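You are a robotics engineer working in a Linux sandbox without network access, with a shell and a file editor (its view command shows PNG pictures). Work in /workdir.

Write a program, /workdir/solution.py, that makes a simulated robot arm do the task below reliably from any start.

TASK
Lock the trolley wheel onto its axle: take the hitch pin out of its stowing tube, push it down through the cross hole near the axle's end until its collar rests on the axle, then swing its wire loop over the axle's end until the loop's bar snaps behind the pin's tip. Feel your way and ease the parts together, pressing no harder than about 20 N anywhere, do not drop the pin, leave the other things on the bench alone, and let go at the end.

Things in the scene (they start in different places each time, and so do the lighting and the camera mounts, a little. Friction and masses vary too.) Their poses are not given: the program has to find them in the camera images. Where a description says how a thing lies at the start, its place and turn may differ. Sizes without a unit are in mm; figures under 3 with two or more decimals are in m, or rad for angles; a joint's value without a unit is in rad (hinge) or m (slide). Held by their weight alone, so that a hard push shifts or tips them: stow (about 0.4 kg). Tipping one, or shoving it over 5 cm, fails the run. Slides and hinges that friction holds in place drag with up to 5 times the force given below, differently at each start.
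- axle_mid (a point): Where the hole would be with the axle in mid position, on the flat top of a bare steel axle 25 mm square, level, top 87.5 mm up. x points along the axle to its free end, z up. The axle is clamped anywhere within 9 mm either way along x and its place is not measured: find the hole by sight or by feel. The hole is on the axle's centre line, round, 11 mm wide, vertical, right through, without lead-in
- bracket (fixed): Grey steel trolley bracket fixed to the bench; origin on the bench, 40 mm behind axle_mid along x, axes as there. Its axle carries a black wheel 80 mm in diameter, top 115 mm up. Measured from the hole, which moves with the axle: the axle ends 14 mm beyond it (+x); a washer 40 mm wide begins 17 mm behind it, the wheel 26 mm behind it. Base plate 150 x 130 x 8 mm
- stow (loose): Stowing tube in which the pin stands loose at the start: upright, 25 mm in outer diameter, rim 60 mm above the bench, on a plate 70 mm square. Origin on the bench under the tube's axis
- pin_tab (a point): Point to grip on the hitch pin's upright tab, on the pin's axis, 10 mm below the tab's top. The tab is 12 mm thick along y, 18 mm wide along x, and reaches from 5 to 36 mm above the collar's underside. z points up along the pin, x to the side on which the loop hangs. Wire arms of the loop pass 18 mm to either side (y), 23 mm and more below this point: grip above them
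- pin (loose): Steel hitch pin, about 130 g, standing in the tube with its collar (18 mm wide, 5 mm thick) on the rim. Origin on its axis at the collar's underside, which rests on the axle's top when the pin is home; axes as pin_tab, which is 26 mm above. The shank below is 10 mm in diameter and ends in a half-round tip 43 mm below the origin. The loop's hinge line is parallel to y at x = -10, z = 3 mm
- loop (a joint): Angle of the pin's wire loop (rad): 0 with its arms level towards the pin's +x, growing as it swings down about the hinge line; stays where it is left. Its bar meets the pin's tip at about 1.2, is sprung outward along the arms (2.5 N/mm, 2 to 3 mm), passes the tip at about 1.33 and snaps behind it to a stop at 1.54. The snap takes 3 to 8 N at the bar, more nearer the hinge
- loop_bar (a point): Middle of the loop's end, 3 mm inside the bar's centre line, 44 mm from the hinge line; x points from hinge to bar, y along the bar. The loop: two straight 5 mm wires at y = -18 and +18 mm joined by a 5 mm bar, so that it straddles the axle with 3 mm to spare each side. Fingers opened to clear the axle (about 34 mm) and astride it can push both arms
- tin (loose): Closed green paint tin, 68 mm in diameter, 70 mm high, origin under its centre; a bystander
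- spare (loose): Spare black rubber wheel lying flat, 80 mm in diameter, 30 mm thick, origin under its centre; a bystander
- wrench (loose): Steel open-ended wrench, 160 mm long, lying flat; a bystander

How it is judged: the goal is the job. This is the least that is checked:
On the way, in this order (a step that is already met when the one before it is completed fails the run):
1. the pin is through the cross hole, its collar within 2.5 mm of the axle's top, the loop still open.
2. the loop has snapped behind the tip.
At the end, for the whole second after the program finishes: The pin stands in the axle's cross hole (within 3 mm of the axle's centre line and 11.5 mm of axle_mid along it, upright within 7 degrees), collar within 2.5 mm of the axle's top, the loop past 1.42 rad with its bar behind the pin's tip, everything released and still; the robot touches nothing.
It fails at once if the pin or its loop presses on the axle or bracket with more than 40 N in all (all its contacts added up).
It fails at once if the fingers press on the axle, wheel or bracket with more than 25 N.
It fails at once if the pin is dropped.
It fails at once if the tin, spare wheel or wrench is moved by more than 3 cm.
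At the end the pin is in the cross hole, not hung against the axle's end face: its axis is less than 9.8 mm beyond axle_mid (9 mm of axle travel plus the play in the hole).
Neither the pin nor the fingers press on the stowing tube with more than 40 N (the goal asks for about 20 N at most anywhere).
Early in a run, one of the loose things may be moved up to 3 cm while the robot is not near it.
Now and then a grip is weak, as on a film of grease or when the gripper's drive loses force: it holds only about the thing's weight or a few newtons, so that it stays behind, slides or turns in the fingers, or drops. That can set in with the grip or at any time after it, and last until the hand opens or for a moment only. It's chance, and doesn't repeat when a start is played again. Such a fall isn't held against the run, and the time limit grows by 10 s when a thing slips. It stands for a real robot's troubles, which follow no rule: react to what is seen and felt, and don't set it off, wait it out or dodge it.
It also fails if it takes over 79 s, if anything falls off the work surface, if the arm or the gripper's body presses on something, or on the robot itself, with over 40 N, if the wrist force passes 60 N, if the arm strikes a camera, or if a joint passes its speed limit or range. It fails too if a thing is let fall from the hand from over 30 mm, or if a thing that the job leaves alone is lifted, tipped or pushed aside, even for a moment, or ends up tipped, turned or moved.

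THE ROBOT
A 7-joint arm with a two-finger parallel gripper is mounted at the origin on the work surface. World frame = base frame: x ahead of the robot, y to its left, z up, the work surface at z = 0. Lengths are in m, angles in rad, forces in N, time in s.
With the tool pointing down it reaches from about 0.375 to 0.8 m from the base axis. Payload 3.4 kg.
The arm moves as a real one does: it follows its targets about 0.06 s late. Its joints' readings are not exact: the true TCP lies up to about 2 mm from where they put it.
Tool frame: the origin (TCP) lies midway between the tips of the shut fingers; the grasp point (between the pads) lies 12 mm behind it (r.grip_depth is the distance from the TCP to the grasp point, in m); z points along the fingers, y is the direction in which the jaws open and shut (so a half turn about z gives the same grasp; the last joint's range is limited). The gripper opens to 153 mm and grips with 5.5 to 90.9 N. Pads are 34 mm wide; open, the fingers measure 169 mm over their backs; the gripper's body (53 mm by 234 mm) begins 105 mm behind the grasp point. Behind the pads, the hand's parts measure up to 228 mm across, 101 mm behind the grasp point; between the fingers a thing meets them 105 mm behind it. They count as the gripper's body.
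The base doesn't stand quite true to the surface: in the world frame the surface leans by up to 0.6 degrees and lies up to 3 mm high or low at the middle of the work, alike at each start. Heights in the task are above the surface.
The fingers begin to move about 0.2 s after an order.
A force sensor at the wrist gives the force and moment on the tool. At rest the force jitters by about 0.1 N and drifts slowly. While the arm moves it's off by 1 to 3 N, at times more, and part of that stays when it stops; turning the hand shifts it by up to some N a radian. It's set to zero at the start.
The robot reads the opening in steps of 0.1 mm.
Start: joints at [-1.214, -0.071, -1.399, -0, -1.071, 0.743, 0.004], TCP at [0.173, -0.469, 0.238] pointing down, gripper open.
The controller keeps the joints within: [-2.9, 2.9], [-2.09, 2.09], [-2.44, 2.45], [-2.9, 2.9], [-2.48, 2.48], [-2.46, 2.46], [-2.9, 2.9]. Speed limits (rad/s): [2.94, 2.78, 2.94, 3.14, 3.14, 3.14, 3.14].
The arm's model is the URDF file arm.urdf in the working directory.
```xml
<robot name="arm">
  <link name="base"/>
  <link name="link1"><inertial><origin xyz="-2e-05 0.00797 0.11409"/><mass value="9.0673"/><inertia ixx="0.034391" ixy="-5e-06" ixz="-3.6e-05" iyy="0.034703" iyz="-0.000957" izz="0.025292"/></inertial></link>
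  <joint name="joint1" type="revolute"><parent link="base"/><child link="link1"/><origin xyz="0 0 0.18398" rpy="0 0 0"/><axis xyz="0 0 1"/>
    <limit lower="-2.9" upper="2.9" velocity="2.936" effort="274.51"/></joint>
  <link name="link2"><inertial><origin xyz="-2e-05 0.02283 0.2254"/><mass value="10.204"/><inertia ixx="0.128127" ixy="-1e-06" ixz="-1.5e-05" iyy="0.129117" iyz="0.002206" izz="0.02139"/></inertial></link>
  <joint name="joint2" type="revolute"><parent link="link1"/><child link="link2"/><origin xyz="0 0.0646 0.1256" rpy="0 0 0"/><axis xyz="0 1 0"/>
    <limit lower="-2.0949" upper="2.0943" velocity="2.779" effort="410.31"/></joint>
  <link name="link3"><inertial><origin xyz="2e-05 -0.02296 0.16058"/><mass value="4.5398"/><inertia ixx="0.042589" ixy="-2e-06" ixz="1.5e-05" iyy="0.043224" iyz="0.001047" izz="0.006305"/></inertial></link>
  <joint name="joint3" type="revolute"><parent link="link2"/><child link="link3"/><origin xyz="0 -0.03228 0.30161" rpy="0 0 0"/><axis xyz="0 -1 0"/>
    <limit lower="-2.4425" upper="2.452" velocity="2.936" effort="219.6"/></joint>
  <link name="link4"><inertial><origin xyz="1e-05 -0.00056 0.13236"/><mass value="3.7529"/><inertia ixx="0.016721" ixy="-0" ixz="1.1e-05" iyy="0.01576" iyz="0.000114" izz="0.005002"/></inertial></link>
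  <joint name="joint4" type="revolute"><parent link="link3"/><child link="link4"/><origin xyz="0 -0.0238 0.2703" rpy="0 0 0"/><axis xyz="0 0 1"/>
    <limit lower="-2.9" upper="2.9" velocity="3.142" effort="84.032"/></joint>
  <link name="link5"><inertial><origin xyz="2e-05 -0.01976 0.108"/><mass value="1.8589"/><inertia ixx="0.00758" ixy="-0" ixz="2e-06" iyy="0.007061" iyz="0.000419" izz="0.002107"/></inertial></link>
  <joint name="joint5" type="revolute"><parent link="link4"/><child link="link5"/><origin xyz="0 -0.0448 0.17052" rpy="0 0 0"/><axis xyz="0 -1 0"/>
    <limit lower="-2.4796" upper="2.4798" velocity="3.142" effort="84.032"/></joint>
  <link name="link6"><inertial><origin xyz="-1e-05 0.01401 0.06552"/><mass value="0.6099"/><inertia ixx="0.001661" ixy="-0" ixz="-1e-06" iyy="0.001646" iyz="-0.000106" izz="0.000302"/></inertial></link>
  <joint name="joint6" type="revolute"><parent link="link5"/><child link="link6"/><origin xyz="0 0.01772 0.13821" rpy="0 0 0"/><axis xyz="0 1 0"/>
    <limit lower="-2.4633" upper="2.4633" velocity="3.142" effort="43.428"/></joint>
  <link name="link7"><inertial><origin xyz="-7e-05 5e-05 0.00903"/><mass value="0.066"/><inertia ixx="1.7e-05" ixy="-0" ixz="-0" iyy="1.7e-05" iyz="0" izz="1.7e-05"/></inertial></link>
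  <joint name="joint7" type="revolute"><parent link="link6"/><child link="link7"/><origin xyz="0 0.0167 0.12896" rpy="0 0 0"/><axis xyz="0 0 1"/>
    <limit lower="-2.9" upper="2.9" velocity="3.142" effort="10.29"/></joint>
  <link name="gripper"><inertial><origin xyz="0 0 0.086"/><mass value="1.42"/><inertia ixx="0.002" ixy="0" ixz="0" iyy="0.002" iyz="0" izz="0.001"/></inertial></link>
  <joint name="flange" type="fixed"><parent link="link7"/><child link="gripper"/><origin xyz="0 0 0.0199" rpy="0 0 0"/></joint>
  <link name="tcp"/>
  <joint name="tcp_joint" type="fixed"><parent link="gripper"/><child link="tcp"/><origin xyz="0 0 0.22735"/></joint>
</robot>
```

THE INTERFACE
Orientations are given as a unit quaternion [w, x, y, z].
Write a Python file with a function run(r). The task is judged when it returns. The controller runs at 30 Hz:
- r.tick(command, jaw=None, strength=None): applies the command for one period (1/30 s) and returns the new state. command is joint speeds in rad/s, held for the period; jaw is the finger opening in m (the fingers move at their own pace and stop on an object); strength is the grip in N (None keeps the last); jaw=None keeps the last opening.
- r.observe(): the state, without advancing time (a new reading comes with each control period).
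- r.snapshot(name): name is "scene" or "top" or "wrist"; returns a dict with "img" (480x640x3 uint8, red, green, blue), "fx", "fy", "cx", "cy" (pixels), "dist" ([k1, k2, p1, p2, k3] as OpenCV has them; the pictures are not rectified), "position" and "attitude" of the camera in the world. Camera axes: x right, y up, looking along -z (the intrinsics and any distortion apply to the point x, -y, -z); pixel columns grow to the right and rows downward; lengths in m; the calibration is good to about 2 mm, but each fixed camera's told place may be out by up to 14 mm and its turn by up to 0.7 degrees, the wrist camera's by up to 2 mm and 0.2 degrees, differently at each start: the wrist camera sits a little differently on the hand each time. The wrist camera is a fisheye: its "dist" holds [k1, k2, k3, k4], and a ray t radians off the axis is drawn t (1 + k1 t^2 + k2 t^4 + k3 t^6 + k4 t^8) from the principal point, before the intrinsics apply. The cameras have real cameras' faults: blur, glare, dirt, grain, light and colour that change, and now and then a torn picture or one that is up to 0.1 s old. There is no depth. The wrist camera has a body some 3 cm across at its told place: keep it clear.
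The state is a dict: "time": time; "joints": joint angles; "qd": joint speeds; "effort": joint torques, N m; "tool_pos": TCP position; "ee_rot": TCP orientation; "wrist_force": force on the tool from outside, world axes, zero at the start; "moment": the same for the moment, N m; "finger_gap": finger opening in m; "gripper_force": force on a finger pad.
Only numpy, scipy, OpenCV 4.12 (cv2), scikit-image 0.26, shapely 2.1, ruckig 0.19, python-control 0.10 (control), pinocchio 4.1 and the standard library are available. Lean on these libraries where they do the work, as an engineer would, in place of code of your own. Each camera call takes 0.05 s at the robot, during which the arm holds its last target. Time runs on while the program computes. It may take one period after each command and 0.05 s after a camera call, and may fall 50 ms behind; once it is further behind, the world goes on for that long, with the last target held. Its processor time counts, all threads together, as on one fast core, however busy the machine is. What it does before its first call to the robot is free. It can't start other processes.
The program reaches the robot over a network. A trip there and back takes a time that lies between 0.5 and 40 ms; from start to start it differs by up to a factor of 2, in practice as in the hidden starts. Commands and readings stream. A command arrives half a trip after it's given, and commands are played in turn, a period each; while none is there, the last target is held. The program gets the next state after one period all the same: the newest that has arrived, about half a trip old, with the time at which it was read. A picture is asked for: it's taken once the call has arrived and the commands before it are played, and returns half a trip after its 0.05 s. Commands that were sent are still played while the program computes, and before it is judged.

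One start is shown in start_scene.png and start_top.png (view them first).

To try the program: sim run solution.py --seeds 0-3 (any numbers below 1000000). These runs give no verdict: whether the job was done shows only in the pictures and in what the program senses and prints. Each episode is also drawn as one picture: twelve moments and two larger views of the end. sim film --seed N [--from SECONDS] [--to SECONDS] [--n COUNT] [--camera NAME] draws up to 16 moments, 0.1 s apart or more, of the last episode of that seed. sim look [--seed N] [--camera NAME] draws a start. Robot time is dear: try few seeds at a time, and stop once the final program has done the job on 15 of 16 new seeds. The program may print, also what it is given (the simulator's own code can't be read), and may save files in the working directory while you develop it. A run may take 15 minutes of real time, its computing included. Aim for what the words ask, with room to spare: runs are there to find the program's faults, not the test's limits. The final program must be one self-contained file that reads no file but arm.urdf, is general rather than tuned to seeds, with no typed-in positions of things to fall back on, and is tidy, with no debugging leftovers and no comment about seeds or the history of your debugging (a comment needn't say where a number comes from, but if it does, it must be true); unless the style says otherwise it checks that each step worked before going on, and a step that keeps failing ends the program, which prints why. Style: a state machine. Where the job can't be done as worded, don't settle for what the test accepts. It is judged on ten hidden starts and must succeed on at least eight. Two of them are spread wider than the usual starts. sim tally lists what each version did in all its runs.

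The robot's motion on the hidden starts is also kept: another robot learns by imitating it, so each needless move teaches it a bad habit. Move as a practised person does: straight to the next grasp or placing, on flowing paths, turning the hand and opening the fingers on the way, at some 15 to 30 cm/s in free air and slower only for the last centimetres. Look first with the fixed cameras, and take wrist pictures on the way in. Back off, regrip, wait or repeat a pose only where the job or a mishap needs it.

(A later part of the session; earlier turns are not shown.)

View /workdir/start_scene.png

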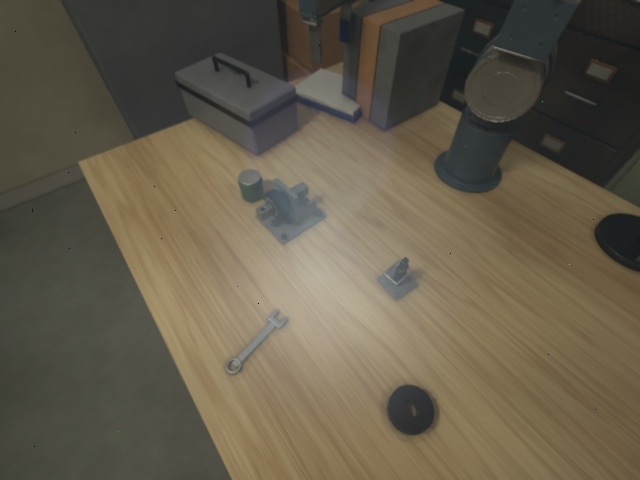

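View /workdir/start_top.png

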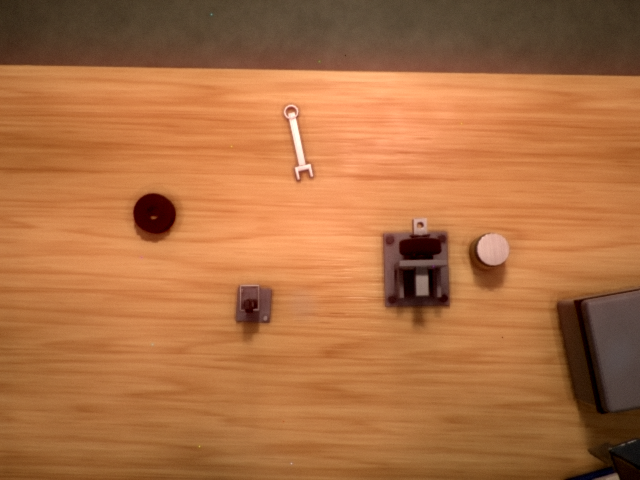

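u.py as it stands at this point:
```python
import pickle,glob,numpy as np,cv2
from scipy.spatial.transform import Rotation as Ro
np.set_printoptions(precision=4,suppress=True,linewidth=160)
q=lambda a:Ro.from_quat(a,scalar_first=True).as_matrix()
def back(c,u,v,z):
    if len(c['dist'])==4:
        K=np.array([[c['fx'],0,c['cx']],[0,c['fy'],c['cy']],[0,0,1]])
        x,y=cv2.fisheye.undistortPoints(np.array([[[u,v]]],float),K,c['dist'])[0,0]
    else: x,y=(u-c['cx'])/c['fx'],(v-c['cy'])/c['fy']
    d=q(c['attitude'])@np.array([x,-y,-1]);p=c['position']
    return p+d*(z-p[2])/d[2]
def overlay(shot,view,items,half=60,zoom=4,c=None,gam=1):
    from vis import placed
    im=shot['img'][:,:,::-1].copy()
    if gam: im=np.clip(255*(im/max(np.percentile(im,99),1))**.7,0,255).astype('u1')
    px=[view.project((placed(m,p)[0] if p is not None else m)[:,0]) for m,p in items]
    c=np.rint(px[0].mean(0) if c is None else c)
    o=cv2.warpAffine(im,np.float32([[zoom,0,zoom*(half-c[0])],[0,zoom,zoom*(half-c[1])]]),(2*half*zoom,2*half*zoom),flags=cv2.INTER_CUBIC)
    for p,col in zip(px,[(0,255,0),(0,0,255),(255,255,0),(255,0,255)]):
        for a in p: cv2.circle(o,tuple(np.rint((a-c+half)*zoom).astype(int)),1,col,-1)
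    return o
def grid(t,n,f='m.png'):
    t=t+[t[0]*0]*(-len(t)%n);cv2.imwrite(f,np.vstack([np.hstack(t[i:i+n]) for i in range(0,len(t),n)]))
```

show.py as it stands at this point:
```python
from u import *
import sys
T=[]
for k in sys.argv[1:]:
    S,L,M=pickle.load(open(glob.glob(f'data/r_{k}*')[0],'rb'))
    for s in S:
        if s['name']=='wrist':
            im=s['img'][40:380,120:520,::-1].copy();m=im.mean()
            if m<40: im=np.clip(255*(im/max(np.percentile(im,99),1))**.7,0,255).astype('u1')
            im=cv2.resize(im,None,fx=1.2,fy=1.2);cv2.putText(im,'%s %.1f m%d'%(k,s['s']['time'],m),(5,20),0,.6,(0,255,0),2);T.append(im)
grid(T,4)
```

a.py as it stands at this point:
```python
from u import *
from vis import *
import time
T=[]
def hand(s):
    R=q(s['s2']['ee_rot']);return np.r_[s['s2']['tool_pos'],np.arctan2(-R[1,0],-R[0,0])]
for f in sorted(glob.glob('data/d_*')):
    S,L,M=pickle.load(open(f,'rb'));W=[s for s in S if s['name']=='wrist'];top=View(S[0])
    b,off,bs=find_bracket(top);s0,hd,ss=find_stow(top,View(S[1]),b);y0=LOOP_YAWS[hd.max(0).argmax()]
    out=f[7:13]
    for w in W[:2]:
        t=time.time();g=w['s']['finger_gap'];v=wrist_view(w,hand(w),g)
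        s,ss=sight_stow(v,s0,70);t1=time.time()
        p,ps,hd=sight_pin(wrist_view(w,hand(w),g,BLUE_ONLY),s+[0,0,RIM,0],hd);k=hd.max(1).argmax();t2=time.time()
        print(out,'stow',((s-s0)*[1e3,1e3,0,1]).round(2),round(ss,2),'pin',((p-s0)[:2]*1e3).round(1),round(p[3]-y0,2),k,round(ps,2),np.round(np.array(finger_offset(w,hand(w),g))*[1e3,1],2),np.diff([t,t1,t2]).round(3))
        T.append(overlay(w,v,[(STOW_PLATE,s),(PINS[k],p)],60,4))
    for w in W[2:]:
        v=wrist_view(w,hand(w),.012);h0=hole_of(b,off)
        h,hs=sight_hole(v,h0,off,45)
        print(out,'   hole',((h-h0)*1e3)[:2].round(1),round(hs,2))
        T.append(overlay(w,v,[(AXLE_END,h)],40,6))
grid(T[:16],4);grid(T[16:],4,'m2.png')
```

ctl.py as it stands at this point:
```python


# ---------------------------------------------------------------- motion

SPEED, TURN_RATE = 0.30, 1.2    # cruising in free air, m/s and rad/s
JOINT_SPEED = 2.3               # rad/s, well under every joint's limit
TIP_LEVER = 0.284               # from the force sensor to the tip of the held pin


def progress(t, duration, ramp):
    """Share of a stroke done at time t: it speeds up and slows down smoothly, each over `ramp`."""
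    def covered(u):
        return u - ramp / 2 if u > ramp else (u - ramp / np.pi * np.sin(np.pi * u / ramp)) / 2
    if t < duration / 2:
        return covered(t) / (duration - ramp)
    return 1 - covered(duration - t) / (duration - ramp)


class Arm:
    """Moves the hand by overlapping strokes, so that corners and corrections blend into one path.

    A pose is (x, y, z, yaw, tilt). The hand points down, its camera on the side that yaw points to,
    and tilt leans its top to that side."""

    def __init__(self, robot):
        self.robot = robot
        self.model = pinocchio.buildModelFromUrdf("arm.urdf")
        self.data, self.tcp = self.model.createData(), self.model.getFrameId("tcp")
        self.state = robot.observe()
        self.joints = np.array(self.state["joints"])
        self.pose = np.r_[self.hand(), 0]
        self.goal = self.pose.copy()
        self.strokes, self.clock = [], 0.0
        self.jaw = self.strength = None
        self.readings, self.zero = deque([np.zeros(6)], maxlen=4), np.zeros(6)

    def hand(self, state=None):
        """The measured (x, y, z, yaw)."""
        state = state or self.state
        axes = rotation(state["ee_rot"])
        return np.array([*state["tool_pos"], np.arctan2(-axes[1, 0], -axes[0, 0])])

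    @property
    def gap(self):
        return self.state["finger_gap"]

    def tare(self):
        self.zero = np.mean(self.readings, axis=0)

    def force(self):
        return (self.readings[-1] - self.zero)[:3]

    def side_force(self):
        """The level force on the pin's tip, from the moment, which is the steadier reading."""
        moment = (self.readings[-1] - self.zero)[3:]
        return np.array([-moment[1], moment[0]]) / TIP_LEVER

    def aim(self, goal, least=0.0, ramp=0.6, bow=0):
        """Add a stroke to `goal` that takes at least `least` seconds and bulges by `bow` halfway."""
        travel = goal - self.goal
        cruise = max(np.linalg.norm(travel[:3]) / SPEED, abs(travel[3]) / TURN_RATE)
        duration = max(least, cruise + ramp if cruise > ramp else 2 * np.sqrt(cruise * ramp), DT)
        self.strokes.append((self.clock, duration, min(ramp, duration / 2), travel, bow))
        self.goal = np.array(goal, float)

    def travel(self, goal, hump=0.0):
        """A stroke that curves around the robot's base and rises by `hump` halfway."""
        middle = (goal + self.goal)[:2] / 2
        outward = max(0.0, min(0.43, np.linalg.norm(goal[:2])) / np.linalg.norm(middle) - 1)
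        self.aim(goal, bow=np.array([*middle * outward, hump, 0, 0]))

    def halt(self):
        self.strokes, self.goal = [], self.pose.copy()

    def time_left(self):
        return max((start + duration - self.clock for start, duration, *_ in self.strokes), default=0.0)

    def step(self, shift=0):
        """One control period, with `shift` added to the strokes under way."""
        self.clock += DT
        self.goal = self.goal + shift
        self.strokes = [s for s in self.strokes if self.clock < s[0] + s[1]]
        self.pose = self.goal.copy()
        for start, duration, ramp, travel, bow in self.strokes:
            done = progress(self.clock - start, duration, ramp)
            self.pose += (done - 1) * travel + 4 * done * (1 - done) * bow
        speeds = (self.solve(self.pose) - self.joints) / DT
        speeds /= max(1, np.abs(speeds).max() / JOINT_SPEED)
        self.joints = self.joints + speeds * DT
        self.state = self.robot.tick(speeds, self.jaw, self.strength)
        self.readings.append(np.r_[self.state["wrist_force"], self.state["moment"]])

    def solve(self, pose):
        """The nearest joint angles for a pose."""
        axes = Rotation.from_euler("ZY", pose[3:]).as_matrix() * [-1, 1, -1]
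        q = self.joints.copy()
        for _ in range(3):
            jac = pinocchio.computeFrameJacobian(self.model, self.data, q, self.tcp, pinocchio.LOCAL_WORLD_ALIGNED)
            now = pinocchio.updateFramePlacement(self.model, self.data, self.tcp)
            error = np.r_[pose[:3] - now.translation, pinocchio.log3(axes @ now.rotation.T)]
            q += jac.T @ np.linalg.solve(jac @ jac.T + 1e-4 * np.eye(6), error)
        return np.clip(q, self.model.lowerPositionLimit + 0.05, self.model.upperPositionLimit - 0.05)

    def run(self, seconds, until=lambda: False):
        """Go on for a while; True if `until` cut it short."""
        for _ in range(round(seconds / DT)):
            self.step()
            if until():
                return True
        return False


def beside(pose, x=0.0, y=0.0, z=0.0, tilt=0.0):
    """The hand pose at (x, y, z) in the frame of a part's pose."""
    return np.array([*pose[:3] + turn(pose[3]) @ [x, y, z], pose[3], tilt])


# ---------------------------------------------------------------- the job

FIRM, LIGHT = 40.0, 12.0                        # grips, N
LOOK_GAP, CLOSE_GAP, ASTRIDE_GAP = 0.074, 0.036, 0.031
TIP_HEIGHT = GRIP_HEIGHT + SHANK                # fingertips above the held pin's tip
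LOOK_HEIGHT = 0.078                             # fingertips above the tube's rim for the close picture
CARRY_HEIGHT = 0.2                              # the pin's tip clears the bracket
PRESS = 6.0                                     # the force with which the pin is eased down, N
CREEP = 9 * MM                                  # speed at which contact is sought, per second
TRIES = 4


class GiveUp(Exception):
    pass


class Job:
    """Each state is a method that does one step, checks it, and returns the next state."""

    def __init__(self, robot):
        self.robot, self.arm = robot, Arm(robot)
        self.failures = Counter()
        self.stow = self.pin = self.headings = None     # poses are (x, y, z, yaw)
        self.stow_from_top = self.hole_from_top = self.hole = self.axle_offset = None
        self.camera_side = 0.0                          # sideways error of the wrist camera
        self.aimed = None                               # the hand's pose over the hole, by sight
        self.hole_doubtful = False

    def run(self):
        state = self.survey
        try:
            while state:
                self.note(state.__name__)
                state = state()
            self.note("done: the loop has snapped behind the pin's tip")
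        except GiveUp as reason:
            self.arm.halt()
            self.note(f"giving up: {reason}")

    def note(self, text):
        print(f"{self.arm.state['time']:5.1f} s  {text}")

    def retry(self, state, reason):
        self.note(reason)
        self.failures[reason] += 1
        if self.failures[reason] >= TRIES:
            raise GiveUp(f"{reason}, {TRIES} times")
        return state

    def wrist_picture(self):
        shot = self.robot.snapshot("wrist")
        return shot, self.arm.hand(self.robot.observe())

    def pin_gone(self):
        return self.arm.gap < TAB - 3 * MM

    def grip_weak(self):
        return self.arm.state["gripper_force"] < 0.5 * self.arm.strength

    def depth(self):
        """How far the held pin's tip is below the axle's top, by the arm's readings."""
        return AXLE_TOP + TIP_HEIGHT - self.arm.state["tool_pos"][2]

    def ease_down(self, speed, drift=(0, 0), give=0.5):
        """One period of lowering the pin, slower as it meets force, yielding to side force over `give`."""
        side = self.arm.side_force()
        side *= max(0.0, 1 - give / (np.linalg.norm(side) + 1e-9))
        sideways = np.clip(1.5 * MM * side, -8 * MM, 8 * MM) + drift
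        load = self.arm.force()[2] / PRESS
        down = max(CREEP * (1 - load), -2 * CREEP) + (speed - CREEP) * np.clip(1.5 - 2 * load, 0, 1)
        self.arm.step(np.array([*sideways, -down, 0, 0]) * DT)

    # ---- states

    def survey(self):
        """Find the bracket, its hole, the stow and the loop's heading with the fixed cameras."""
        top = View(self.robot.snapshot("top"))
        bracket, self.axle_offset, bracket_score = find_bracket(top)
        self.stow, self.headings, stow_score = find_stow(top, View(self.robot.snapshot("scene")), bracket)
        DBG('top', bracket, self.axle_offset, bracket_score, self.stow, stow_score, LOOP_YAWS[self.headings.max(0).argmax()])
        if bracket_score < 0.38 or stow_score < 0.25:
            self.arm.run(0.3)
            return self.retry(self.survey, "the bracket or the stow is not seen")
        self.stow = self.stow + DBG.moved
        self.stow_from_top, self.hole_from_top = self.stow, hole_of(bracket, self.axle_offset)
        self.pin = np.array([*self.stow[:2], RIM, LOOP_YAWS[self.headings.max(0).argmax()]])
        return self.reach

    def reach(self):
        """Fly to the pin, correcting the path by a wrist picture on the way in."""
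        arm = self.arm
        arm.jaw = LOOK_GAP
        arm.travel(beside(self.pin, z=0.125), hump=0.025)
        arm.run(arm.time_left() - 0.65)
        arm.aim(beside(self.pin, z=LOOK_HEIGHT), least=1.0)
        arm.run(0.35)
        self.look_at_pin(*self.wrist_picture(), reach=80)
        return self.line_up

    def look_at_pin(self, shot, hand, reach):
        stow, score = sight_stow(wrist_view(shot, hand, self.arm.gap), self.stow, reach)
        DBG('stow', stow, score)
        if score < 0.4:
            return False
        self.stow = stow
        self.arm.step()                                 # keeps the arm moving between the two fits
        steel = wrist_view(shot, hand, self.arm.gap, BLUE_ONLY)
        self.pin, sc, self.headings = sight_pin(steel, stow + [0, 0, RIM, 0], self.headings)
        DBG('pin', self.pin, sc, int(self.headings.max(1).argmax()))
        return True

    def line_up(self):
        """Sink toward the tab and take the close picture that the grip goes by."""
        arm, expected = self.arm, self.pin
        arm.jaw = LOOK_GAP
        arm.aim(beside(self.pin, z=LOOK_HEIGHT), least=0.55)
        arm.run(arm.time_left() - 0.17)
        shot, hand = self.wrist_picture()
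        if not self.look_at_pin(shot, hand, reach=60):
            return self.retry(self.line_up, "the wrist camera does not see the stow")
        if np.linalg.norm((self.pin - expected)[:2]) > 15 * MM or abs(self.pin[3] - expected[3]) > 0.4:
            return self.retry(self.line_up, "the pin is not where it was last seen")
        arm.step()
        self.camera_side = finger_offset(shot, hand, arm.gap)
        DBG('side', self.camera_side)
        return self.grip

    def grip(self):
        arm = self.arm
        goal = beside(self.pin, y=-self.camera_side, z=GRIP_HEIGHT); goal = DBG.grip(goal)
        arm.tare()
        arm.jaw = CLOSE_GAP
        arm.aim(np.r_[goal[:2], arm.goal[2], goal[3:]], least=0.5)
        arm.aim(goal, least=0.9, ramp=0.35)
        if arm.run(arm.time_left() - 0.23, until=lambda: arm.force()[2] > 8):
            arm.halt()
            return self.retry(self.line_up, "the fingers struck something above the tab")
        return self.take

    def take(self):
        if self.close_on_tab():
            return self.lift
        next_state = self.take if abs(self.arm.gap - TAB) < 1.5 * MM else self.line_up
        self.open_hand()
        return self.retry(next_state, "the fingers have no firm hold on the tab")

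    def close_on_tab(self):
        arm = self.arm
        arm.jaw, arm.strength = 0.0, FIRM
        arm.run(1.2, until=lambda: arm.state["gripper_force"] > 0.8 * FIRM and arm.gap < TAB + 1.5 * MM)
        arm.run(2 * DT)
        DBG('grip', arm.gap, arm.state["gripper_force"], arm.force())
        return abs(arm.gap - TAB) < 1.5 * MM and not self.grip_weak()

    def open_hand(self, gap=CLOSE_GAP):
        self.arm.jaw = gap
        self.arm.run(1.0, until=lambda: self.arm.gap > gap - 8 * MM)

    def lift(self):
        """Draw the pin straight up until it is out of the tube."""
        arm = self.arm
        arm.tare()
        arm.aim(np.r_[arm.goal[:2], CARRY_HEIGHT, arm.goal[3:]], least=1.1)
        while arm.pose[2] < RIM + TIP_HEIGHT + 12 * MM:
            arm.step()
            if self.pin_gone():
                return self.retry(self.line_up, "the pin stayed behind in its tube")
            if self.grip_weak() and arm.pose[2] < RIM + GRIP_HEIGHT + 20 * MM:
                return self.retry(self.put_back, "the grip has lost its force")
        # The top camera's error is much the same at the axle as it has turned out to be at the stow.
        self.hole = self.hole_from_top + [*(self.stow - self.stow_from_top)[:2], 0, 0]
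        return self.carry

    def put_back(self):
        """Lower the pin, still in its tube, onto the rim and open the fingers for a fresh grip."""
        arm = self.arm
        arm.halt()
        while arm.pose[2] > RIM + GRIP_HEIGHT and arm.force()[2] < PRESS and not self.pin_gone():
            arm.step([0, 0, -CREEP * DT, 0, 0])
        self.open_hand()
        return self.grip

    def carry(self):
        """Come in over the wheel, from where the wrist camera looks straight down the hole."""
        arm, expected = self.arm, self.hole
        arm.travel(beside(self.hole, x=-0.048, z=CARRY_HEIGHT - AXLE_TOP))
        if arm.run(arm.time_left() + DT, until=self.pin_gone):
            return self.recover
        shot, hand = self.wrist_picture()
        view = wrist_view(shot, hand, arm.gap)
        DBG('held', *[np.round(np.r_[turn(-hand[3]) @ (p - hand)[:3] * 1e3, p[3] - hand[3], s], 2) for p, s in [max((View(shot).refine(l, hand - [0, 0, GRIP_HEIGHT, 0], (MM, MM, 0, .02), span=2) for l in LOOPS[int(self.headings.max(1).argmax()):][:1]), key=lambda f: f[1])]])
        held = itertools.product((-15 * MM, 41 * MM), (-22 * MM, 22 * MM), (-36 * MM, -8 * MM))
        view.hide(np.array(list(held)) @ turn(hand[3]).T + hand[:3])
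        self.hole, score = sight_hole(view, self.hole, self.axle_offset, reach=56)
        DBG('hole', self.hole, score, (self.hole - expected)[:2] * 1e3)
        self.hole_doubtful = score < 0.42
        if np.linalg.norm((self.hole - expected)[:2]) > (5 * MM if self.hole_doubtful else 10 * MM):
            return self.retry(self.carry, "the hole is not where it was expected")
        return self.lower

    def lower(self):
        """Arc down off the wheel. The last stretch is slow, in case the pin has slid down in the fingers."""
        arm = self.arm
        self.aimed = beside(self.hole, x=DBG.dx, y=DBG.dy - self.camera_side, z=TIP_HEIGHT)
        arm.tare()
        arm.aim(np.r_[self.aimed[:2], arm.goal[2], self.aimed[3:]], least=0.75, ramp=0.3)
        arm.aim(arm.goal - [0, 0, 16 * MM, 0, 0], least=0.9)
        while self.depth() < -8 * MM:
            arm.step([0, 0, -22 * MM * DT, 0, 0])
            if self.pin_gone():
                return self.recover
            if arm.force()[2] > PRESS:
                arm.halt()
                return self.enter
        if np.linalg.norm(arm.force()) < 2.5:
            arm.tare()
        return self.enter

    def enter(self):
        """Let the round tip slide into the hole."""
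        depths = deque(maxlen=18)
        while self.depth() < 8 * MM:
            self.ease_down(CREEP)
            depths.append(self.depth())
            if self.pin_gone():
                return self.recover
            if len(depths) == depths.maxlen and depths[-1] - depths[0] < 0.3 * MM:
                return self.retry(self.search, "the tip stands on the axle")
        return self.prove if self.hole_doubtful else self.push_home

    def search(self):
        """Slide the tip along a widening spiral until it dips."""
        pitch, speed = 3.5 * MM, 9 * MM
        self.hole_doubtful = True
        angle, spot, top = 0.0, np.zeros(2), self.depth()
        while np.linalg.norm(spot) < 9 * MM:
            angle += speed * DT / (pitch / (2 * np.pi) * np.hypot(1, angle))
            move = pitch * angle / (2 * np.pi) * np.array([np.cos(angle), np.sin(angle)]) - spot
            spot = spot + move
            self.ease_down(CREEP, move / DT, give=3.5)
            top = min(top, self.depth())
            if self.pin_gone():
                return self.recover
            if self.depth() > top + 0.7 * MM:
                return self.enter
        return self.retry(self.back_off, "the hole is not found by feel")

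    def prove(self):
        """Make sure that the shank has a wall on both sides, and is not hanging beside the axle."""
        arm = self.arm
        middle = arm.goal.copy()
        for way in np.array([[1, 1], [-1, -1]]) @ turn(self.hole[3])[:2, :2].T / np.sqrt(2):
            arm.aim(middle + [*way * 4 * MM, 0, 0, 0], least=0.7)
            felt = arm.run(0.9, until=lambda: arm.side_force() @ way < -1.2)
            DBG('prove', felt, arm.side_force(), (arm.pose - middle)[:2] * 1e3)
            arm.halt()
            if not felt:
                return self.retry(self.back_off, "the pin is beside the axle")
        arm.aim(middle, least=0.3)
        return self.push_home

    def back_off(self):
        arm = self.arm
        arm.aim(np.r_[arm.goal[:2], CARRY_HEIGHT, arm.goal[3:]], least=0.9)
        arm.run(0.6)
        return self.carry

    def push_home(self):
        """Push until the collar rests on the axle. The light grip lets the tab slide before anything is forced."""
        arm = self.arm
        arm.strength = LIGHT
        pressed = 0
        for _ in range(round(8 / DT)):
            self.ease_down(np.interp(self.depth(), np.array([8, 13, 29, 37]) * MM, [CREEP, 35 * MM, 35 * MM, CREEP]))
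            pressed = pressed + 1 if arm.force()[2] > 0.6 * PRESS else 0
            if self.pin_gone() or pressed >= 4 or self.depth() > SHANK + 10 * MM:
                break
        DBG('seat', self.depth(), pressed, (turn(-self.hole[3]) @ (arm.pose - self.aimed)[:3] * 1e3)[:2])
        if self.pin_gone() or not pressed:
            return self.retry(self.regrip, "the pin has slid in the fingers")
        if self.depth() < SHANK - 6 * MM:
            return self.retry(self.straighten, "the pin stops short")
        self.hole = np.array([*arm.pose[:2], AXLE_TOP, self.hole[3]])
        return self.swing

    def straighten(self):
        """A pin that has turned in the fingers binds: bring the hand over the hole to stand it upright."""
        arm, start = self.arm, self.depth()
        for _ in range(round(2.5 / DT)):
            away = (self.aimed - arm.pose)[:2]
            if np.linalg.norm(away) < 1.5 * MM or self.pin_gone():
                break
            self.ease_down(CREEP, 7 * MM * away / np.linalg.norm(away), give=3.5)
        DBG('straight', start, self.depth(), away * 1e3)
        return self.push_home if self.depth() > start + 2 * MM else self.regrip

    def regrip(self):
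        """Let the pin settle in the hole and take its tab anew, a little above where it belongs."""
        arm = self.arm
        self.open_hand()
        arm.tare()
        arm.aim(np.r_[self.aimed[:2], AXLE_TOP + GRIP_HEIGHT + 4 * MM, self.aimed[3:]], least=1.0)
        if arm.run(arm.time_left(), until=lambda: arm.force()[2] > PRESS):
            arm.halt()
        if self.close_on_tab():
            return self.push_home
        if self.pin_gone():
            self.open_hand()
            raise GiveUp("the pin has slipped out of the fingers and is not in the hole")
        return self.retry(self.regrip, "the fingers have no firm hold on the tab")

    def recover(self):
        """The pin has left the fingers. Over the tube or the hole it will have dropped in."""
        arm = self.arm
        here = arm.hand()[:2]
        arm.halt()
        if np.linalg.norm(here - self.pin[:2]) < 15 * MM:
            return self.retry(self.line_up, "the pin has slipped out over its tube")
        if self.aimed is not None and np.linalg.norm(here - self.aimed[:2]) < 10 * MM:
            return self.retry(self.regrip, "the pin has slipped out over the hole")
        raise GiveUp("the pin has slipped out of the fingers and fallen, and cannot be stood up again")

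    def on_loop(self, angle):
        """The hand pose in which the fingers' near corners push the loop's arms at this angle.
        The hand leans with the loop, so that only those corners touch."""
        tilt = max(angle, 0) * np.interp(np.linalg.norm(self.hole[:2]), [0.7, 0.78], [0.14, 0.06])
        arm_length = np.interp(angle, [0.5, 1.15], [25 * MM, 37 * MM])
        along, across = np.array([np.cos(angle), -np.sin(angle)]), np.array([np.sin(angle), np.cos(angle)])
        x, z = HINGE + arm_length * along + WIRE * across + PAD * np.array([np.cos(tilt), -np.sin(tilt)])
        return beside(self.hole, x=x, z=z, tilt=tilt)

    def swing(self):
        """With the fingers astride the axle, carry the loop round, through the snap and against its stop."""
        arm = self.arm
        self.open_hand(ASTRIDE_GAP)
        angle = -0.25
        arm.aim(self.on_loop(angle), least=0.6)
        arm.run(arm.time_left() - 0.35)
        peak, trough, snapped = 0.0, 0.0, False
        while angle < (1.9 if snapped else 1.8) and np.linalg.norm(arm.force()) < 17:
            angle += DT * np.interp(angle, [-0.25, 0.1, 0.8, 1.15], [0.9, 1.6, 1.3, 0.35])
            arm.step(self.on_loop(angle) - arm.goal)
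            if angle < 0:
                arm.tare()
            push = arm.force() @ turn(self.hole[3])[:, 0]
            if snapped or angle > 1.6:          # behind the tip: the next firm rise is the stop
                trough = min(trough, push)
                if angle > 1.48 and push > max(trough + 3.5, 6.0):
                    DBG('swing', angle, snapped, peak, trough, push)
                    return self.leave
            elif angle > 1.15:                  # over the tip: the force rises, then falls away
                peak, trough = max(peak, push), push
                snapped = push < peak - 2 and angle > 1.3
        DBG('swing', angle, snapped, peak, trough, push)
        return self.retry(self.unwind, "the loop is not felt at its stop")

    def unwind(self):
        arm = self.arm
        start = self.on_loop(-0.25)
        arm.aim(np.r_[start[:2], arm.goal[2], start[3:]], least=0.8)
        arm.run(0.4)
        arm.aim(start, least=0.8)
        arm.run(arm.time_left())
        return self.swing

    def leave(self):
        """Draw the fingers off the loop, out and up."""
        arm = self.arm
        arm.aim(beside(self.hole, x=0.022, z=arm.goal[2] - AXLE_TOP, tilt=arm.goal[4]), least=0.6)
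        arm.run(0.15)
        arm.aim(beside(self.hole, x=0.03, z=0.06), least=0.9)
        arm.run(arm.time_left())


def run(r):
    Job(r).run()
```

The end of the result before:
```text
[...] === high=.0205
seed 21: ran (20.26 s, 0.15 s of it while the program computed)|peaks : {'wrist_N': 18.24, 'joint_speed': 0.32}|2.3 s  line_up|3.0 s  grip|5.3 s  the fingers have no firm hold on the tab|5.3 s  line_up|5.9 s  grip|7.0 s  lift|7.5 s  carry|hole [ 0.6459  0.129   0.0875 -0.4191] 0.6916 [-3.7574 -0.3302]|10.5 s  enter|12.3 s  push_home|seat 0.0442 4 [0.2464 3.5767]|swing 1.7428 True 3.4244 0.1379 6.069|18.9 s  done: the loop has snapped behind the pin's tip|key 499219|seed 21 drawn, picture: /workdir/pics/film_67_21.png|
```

```bash
cd /workdir; python -c "
from u import *
S,L,M=pickle.load(open('data/r_499219.pkl','rb'))
for t,i,a in M: print(round(t,1),a,S[i]['s']['finger_gap'],S[i]['s2']['finger_gap'])"; python show.py 499219
```

View /workdir/m.png

```text
0.0 ('top', array([ 0.5742,  0.1788,  0.    , -0.4191]), np.float64(0.092), 0.6621801853179932, array([ 0.4699, -0.0207,  0.    ,  1.06  ]), np.float32(0.6271765), np.float64(0.08000000000000185)) 0.152927 0.152927
2.3 ('stow', array([ 0.4625, -0.0264,  0.    ,  1.03  ]), 0.7147135734558105) 0.07401100000000001 0.07401100000000001
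2.3 ('pin', array([ 0.464 , -0.0254,  0.06  ,  0.08  ]), 0.09229356795549393, 0) 0.07401100000000001 0.07401100000000001
2.9 ('stow', array([ 0.4606, -0.0336,  0.    ,  1.045 ]), 0.7568877935409546) 0.07401100000000001 0.07401100000000001
3.0 ('pin', array([ 0.4616, -0.0336,  0.06  ,  0.065 ]), 0.08087442070245743, 2) 0.07401100000000001 0.07401100000000001
3.0 ('side', np.float64(-0.001199999999999998)) 0.07401100000000001 0.07401100000000001
5.0 ('grip', 0.000436, 2.108043828920927, array([-0.2723,  1.251 ,  4.7227])) 0.07401100000000001 0.07401100000000001
5.8 ('stow', array([ 0.4613, -0.0328,  0.    ,  1.045 ]), 0.6707049608230591) 0.068888 0.072158
5.8 ('pin', array([ 0.4623, -0.0323,  0.06  ,  0.05  ]), 0.029052529484033585, 2) 0.068888 0.072158
5.9 ('side', np.float64(0.002600000000000005)) 0.068888 0.072158
7.0 ('grip', 0.011881000000000001, 39.39825117588043, array([-1.4345,  0.3357, -2.0487])) 0.068888 0.072158
9.0 ('held', array([ -0.43,   0.36, -14.5 ,  -0.01,   0.28])) 0.011881000000000001 0.011881000000000001
9.0 ('hole', array([ 0.6459,  0.129 ,  0.0875, -0.4191]), 0.6915833950042725, array([-3.7574, -0.3302])) 0.011881000000000001 0.011881000000000001
14.4 ('seat', np.float64(0.04424340765249296), 4, array([0.2464, 3.5767])) 0.011881000000000001 0.011881000000000001
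17.8 ('swing', np.float64(1.7428151793191458), np.True_, np.float64(3.4244174816655213), np.float64(0.13785245335729182), np.float64(6.068999011155344)) 0.011881000000000001 0.011881000000000001
```

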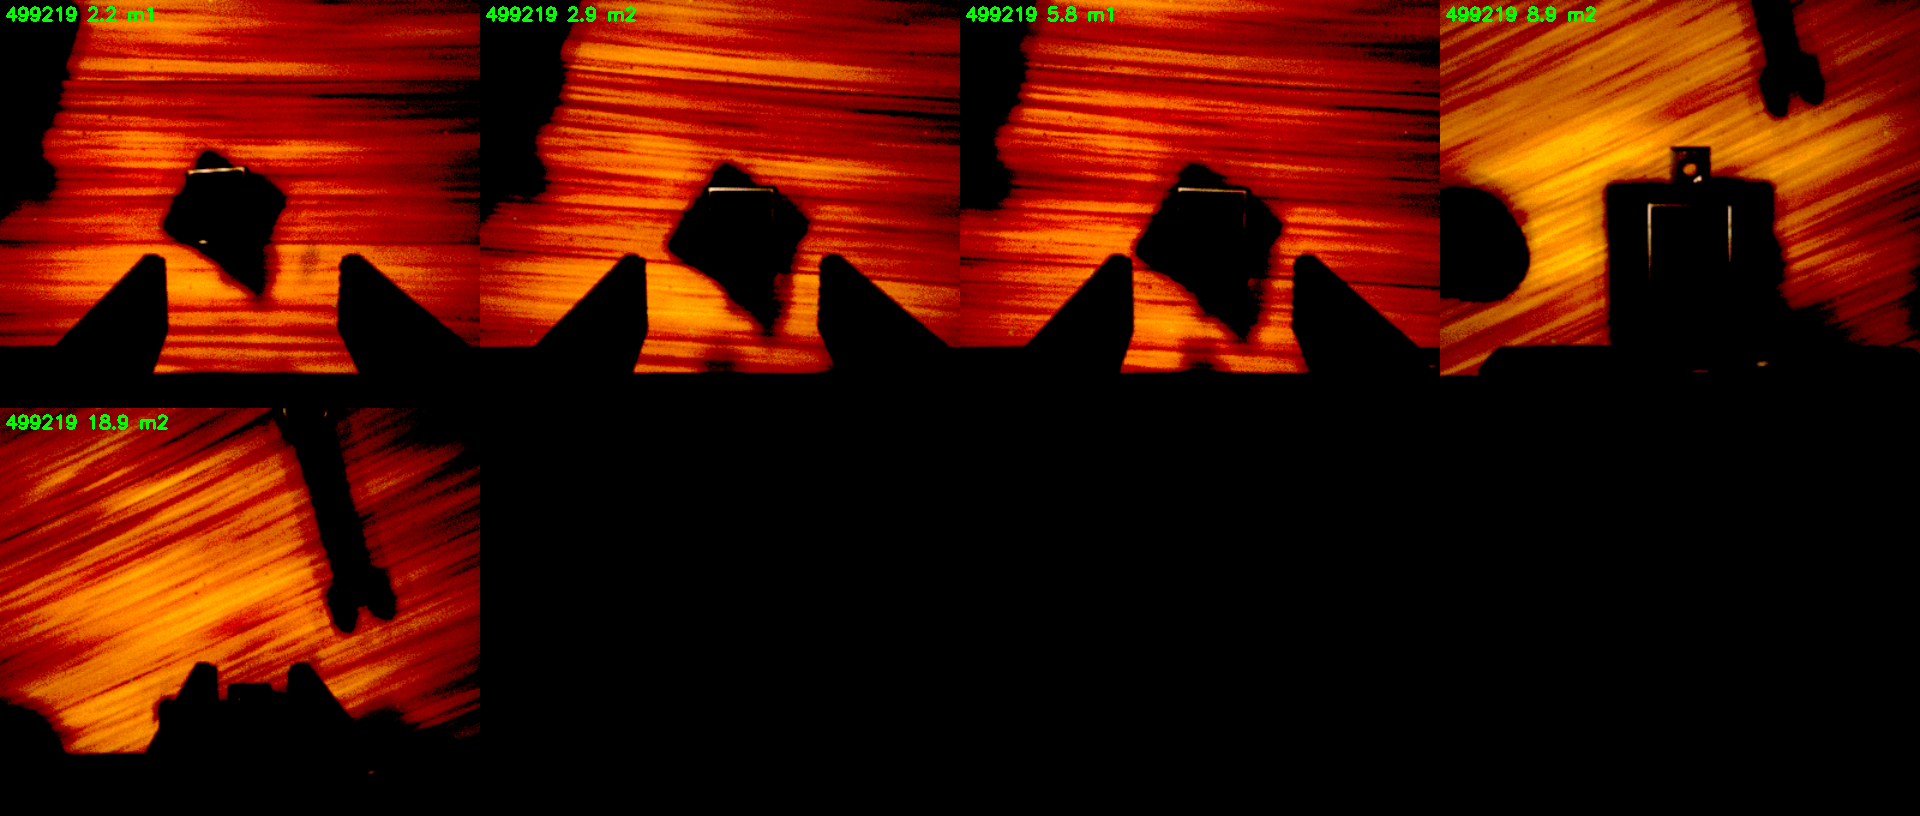

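```bash
cd /workdir; python - <<'E'
import re
s=open('ctl.py').read()
def rep(a,b):
    global s
    assert s.count(a)==1,a
    s=s.replace(a,b)
rep('''        arm.step()
        self.camera_side = finger_offset(shot, hand, arm.gap)
''','''        if self.camera_side is None:
            self.camera_side = finger_offset(shot, hand, arm.gap)
''')
rep("self.camera_side = 0.0                          #","self.camera_side = None                         #")
rep("        arm.halt()\n        while arm.pose[2] > RIM","        arm.halt()\n        arm.strength = LIGHT\n        while arm.pose[2] > RIM")
rep("CREEP = 9 * MM ","CREEP = 8 * MM ")
rep('''        self.open_hand()
        return self.grip
''','''        self.open_hand()
        return self.line_up if arm.pose[2] > RIM + GRIP_HEIGHT + 25 * MM else self.grip
''') if 0 else None
rep('''    def grip(self):
''','''    def grip(self):
        """Bring the fingers down on either side of the tab."""
''')
rep('''    def take(self):
''','''    def take(self):
        """Close on the tab; a weak hold is opened and taken anew."""
''')
rep('''    def back_off(self):
''','''    def back_off(self):
        """Lift the pin clear for a fresh look at the hole."""
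''')
rep('''    def unwind(self):
''','''    def unwind(self):
        """Bring the fingers back over the loop for another swing."""
''')
# helpers that serve the states go above them
def cut(a,b):
    global s
    i=s.index(a);j=s.index(b,i);t=s[i:j];s=s[:i]+s[j:];return t
h=cut("    def look_at_pin","    def line_up")+cut("    def close_on_tab","    def lift")+cut("    def on_loop","    def swing")
h=h.replace("reach):\n","reach):\n        \"\"\"Update the stow's and the pin's poses from a wrist picture; False if it does not show them.\"\"\"\n",1).replace("def close_on_tab(self):\n","def close_on_tab(self):\n        \"\"\"Close the fingers; True if they then hold the tab firmly.\"\"\"\n")
rep("    # ---- states\n",h+"    # ---- states\n")
open('ctl.py','w').write(s)
E
cat > mk.py <<'E'
import re
s=open('vis.py').read()+open('ctl.py').read()
s=s.replace("; goal = DBG.grip(goal)","").replace("x=DBG.dx, y=DBG.dy - self","y=-self").replace("self.pin, sc, self.headings","self.pin, _, self.headings")
s=''.join(l for l in s.splitlines(True) if 'DBG' not in l)
open('solution.py','w').write(s)
E
python mk.py; python -m pyflakes solution.py 2>&1 | head; awk 'length>120' solution.py; sed -n '/^# -* the job/,$p' solution.py
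```

```text
    headings = sum(np.array([view.sweep(loop, plate + [0, 0, RIM, 0], LOOP_YAWS, (1, 1), 1).max((1, 2)) for loop in LOOPS])
# ---------------------------------------------------------------- the job

FIRM, LIGHT = 40.0, 12.0                        # grips, N
LOOK_GAP, CLOSE_GAP, ASTRIDE_GAP = 0.074, 0.036, 0.031
TIP_HEIGHT = GRIP_HEIGHT + SHANK                # fingertips above the held pin's tip
LOOK_HEIGHT = 0.078                             # fingertips above the tube's rim for the close picture
CARRY_HEIGHT = 0.2                              # the pin's tip clears the bracket
PRESS = 6.0                                     # the force with which the pin is eased down, N
CREEP = 8 * MM                                  # speed at which contact is sought, per second
TRIES = 4


class GiveUp(Exception):
    pass


class Job:
    """Each state is a method that does one step, checks it, and returns the next state."""

    def __init__(self, robot):
        self.robot, self.arm = robot, Arm(robot)
        self.failures = Counter()
        self.stow = self.pin = self.headings = None     # poses are (x, y, z, yaw)
        self.stow_from_top = self.hole_from_top = self.hole = self.axle_offset = None
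        self.camera_side = None                         # sideways error of the wrist camera
        self.aimed = None                               # the hand's pose over the hole, by sight
        self.hole_doubtful = False

    def run(self):
        state = self.survey
        try:
            while state:
                self.note(state.__name__)
                state = state()
            self.note("done: the loop has snapped behind the pin's tip")
        except GiveUp as reason:
            self.arm.halt()
            self.note(f"giving up: {reason}")

    def note(self, text):
        print(f"{self.arm.state['time']:5.1f} s  {text}")

    def retry(self, state, reason):
        self.note(reason)
        self.failures[reason] += 1
        if self.failures[reason] >= TRIES:
            raise GiveUp(f"{reason}, {TRIES} times")
        return state

    def wrist_picture(self):
        shot = self.robot.snapshot("wrist")
        return shot, self.arm.hand(self.robot.observe())

    def pin_gone(self):
        return self.arm.gap < TAB - 3 * MM

    def grip_weak(self):
        return self.arm.state["gripper_force"] < 0.5 * self.arm.strength

    def depth(self):
        """How far the held pin's tip is below the axle's top, by the arm's readings."""
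        return AXLE_TOP + TIP_HEIGHT - self.arm.state["tool_pos"][2]

    def ease_down(self, speed, drift=(0, 0), give=0.5):
        """One period of lowering the pin, slower as it meets force, yielding to side force over `give`."""
        side = self.arm.side_force()
        side *= max(0.0, 1 - give / (np.linalg.norm(side) + 1e-9))
        sideways = np.clip(1.5 * MM * side, -8 * MM, 8 * MM) + drift
        load = self.arm.force()[2] / PRESS
        down = max(CREEP * (1 - load), -2 * CREEP) + (speed - CREEP) * np.clip(1.5 - 2 * load, 0, 1)
        self.arm.step(np.array([*sideways, -down, 0, 0]) * DT)

    def look_at_pin(self, shot, hand, reach):
        """Update the stow's and the pin's poses from a wrist picture; False if it does not show them."""
        stow, score = sight_stow(wrist_view(shot, hand, self.arm.gap), self.stow, reach)
        if score < 0.4:
            return False
        self.stow = stow
        self.arm.step()                                 # keeps the arm moving between the two fits
        steel = wrist_view(shot, hand, self.arm.gap, BLUE_ONLY)
        self.pin, _, self.headings = sight_pin(steel, stow + [0, 0, RIM, 0], self.headings)
        return True

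    def close_on_tab(self):
        """Close the fingers; True if they then hold the tab firmly."""
        arm = self.arm
        arm.jaw, arm.strength = 0.0, FIRM
        arm.run(1.2, until=lambda: arm.state["gripper_force"] > 0.8 * FIRM and arm.gap < TAB + 1.5 * MM)
        arm.run(2 * DT)
        return abs(arm.gap - TAB) < 1.5 * MM and not self.grip_weak()

    def open_hand(self, gap=CLOSE_GAP):
        self.arm.jaw = gap
        self.arm.run(1.0, until=lambda: self.arm.gap > gap - 8 * MM)

    def on_loop(self, angle):
        """The hand pose in which the fingers' near corners push the loop's arms at this angle.
        The hand leans with the loop, so that only those corners touch."""
        tilt = max(angle, 0) * np.interp(np.linalg.norm(self.hole[:2]), [0.7, 0.78], [0.14, 0.06])
        arm_length = np.interp(angle, [0.5, 1.15], [25 * MM, 37 * MM])
        along, across = np.array([np.cos(angle), -np.sin(angle)]), np.array([np.sin(angle), np.cos(angle)])
        x, z = HINGE + arm_length * along + WIRE * across + PAD * np.array([np.cos(tilt), -np.sin(tilt)])
        return beside(self.hole, x=x, z=z, tilt=tilt)

    # ---- states

    def survey(self):
        """Find the bracket, its hole, the stow and the loop's heading with the fixed cameras."""
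        top = View(self.robot.snapshot("top"))
        bracket, self.axle_offset, bracket_score = find_bracket(top)
        self.stow, self.headings, stow_score = find_stow(top, View(self.robot.snapshot("scene")), bracket)
        if bracket_score < 0.38 or stow_score < 0.25:
            self.arm.run(0.3)
            return self.retry(self.survey, "the bracket or the stow is not seen")
        self.stow_from_top, self.hole_from_top = self.stow, hole_of(bracket, self.axle_offset)
        self.pin = np.array([*self.stow[:2], RIM, LOOP_YAWS[self.headings.max(0).argmax()]])
        return self.reach

    def reach(self):
        """Fly to the pin, correcting the path by a wrist picture on the way in."""
        arm = self.arm
        arm.jaw = LOOK_GAP
        arm.travel(beside(self.pin, z=0.125), hump=0.025)
        arm.run(arm.time_left() - 0.65)
        arm.aim(beside(self.pin, z=LOOK_HEIGHT), least=1.0)
        arm.run(0.35)
        self.look_at_pin(*self.wrist_picture(), reach=80)
        return self.line_up

    def line_up(self):
        """Sink toward the tab and take the close picture that the grip goes by."""
        arm, expected = self.arm, self.pin
        arm.jaw = LOOK_GAP
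        arm.aim(beside(self.pin, z=LOOK_HEIGHT), least=0.55)
        arm.run(arm.time_left() - 0.17)
        shot, hand = self.wrist_picture()
        if not self.look_at_pin(shot, hand, reach=60):
            return self.retry(self.line_up, "the wrist camera does not see the stow")
        if np.linalg.norm((self.pin - expected)[:2]) > 15 * MM or abs(self.pin[3] - expected[3]) > 0.4:
            return self.retry(self.line_up, "the pin is not where it was last seen")
        if self.camera_side is None:
            self.camera_side = finger_offset(shot, hand, arm.gap)
        return self.grip

    def grip(self):
        """Bring the fingers down on either side of the tab."""
        arm = self.arm
        goal = beside(self.pin, y=-self.camera_side, z=GRIP_HEIGHT)
        arm.tare()
        arm.jaw = CLOSE_GAP
        arm.aim(np.r_[goal[:2], arm.goal[2], goal[3:]], least=0.5)
        arm.aim(goal, least=0.9, ramp=0.35)
        if arm.run(arm.time_left() - 0.23, until=lambda: arm.force()[2] > 8):
            arm.halt()
            return self.retry(self.line_up, "the fingers struck something above the tab")
        return self.take

    def take(self):
        """Close on the tab; a weak hold is opened and taken anew."""
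        if self.close_on_tab():
            return self.lift
        next_state = self.take if abs(self.arm.gap - TAB) < 1.5 * MM else self.line_up
        self.open_hand()
        return self.retry(next_state, "the fingers have no firm hold on the tab")

    def lift(self):
        """Draw the pin straight up until it is out of the tube."""
        arm = self.arm
        arm.tare()
        arm.aim(np.r_[arm.goal[:2], CARRY_HEIGHT, arm.goal[3:]], least=1.1)
        while arm.pose[2] < RIM + TIP_HEIGHT + 12 * MM:
            arm.step()
            if self.pin_gone():
                return self.retry(self.line_up, "the pin stayed behind in its tube")
            if self.grip_weak() and arm.pose[2] < RIM + GRIP_HEIGHT + 20 * MM:
                return self.retry(self.put_back, "the grip has lost its force")
        # The top camera's error is much the same at the axle as it has turned out to be at the stow.
        self.hole = self.hole_from_top + [*(self.stow - self.stow_from_top)[:2], 0, 0]
        return self.carry

    def put_back(self):
        """Lower the pin, still in its tube, onto the rim and open the fingers for a fresh grip."""
        arm = self.arm
        arm.halt()
        arm.strength = LIGHT
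        while arm.pose[2] > RIM + GRIP_HEIGHT and arm.force()[2] < PRESS and not self.pin_gone():
            arm.step([0, 0, -CREEP * DT, 0, 0])
        self.open_hand()
        return self.grip

    def carry(self):
        """Come in over the wheel, from where the wrist camera looks straight down the hole."""
        arm, expected = self.arm, self.hole
        arm.travel(beside(self.hole, x=-0.048, z=CARRY_HEIGHT - AXLE_TOP))
        if arm.run(arm.time_left() + DT, until=self.pin_gone):
            return self.recover
        shot, hand = self.wrist_picture()
        view = wrist_view(shot, hand, arm.gap)
        held = itertools.product((-15 * MM, 41 * MM), (-22 * MM, 22 * MM), (-36 * MM, -8 * MM))
        view.hide(np.array(list(held)) @ turn(hand[3]).T + hand[:3])
        self.hole, score = sight_hole(view, self.hole, self.axle_offset, reach=56)
        self.hole_doubtful = score < 0.42
        if np.linalg.norm((self.hole - expected)[:2]) > (5 * MM if self.hole_doubtful else 10 * MM):
            return self.retry(self.carry, "the hole is not where it was expected")
        return self.lower

    def lower(self):
        """Arc down off the wheel. The last stretch is slow, in case the pin has slid down in the fingers."""
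        arm = self.arm
        self.aimed = beside(self.hole, y=-self.camera_side, z=TIP_HEIGHT)
        arm.tare()
        arm.aim(np.r_[self.aimed[:2], arm.goal[2], self.aimed[3:]], least=0.75, ramp=0.3)
        arm.aim(arm.goal - [0, 0, 16 * MM, 0, 0], least=0.9)
        while self.depth() < -8 * MM:
            arm.step([0, 0, -22 * MM * DT, 0, 0])
            if self.pin_gone():
                return self.recover
            if arm.force()[2] > PRESS:
                arm.halt()
                return self.enter
        if np.linalg.norm(arm.force()) < 2.5:
            arm.tare()
        return self.enter

    def enter(self):
        """Let the round tip slide into the hole."""
        depths = deque(maxlen=18)
        while self.depth() < 8 * MM:
            self.ease_down(CREEP)
            depths.append(self.depth())
            if self.pin_gone():
                return self.recover
            if len(depths) == depths.maxlen and depths[-1] - depths[0] < 0.3 * MM:
                return self.retry(self.search, "the tip stands on the axle")
        return self.prove if self.hole_doubtful else self.push_home

    def search(self):
        """Slide the tip along a widening spiral until it dips."""
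        pitch, speed = 3.5 * MM, 9 * MM
        self.hole_doubtful = True
        angle, spot, top = 0.0, np.zeros(2), self.depth()
        while np.linalg.norm(spot) < 9 * MM:
            angle += speed * DT / (pitch / (2 * np.pi) * np.hypot(1, angle))
            move = pitch * angle / (2 * np.pi) * np.array([np.cos(angle), np.sin(angle)]) - spot
            spot = spot + move
            self.ease_down(CREEP, move / DT, give=3.5)
            top = min(top, self.depth())
            if self.pin_gone():
                return self.recover
            if self.depth() > top + 0.7 * MM:
                return self.enter
        return self.retry(self.back_off, "the hole is not found by feel")

    def prove(self):
        """Make sure that the shank has a wall on both sides, and is not hanging beside the axle."""
        arm = self.arm
        middle = arm.goal.copy()
        for way in np.array([[1, 1], [-1, -1]]) @ turn(self.hole[3])[:2, :2].T / np.sqrt(2):
            arm.aim(middle + [*way * 4 * MM, 0, 0, 0], least=0.7)
            felt = arm.run(0.9, until=lambda: arm.side_force() @ way < -1.2)
            arm.halt()
            if not felt:
                return self.retry(self.back_off, "the pin is beside the axle")
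        arm.aim(middle, least=0.3)
        return self.push_home

    def back_off(self):
        """Lift the pin clear for a fresh look at the hole."""
        arm = self.arm
        arm.aim(np.r_[arm.goal[:2], CARRY_HEIGHT, arm.goal[3:]], least=0.9)
        arm.run(0.6)
        return self.carry

    def push_home(self):
        """Push until the collar rests on the axle. The light grip lets the tab slide before anything is forced."""
        arm = self.arm
        arm.strength = LIGHT
        pressed = 0
        for _ in range(round(8 / DT)):
            self.ease_down(np.interp(self.depth(), np.array([8, 13, 29, 37]) * MM, [CREEP, 35 * MM, 35 * MM, CREEP]))
            pressed = pressed + 1 if arm.force()[2] > 0.6 * PRESS else 0
            if self.pin_gone() or pressed >= 4 or self.depth() > SHANK + 10 * MM:
                break
        if self.pin_gone() or not pressed:
            return self.retry(self.regrip, "the pin has slid in the fingers")
        if self.depth() < SHANK - 6 * MM:
            return self.retry(self.straighten, "the pin stops short")
        self.hole = np.array([*arm.pose[:2], AXLE_TOP, self.hole[3]])
        return self.swing

    def straighten(self):
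        """A pin that has turned in the fingers binds: bring the hand over the hole to stand it upright."""
        arm, start = self.arm, self.depth()
        for _ in range(round(2.5 / DT)):
            away = (self.aimed - arm.pose)[:2]
            if np.linalg.norm(away) < 1.5 * MM or self.pin_gone():
                break
            self.ease_down(CREEP, 7 * MM * away / np.linalg.norm(away), give=3.5)
        return self.push_home if self.depth() > start + 2 * MM else self.regrip

    def regrip(self):
        """Let the pin settle in the hole and take its tab anew, a little above where it belongs."""
        arm = self.arm
        self.open_hand()
        arm.tare()
        arm.aim(np.r_[self.aimed[:2], AXLE_TOP + GRIP_HEIGHT + 4 * MM, self.aimed[3:]], least=1.0)
        if arm.run(arm.time_left(), until=lambda: arm.force()[2] > PRESS):
            arm.halt()
        if self.close_on_tab():
            return self.push_home
        if self.pin_gone():
            self.open_hand()
            raise GiveUp("the pin has slipped out of the fingers and is not in the hole")
        return self.retry(self.regrip, "the fingers have no firm hold on the tab")

    def recover(self):
        """The pin has left the fingers. Over the tube or the hole it will have dropped in."""
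        arm = self.arm
        here = arm.hand()[:2]
        arm.halt()
        if np.linalg.norm(here - self.pin[:2]) < 15 * MM:
            return self.retry(self.line_up, "the pin has slipped out over its tube")
        if self.aimed is not None and np.linalg.norm(here - self.aimed[:2]) < 10 * MM:
            return self.retry(self.regrip, "the pin has slipped out over the hole")
        raise GiveUp("the pin has slipped out of the fingers and fallen, and cannot be stood up again")

    def swing(self):
        """With the fingers astride the axle, carry the loop round, through the snap and against its stop."""
        arm = self.arm
        self.open_hand(ASTRIDE_GAP)
        angle = -0.25
        arm.aim(self.on_loop(angle), least=0.6)
        arm.run(arm.time_left() - 0.35)
        peak, trough, snapped = 0.0, 0.0, False
        while angle < (1.9 if snapped else 1.8) and np.linalg.norm(arm.force()) < 17:
            angle += DT * np.interp(angle, [-0.25, 0.1, 0.8, 1.15], [0.9, 1.6, 1.3, 0.35])
            arm.step(self.on_loop(angle) - arm.goal)
            if angle < 0:
                arm.tare()
            push = arm.force() @ turn(self.hole[3])[:, 0]
            if snapped or angle > 1.6:          # behind the tip: the next firm rise is the stop
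                trough = min(trough, push)
                if angle > 1.48 and push > max(trough + 3.5, 6.0):
                    return self.leave
            elif angle > 1.15:                  # over the tip: the force rises, then falls away
                peak, trough = max(peak, push), push
                snapped = push < peak - 2 and angle > 1.3
        return self.retry(self.unwind, "the loop is not felt at its stop")

    def unwind(self):
        """Bring the fingers back over the loop for another swing."""
        arm = self.arm
        start = self.on_loop(-0.25)
        arm.aim(np.r_[start[:2], arm.goal[2], start[3:]], least=0.8)
        arm.run(0.4)
        arm.aim(start, least=0.8)
        arm.run(arm.time_left())
        return self.swing

    def leave(self):
        """Draw the fingers off the loop, out and up."""
        arm = self.arm
        arm.aim(beside(self.hole, x=0.022, z=arm.goal[2] - AXLE_TOP, tilt=arm.goal[4]), least=0.6)
        arm.run(0.15)
        arm.aim(beside(self.hole, x=0.03, z=0.06), least=0.9)
        arm.run(arm.time_left())


def run(r):
    Job(r).run()
```

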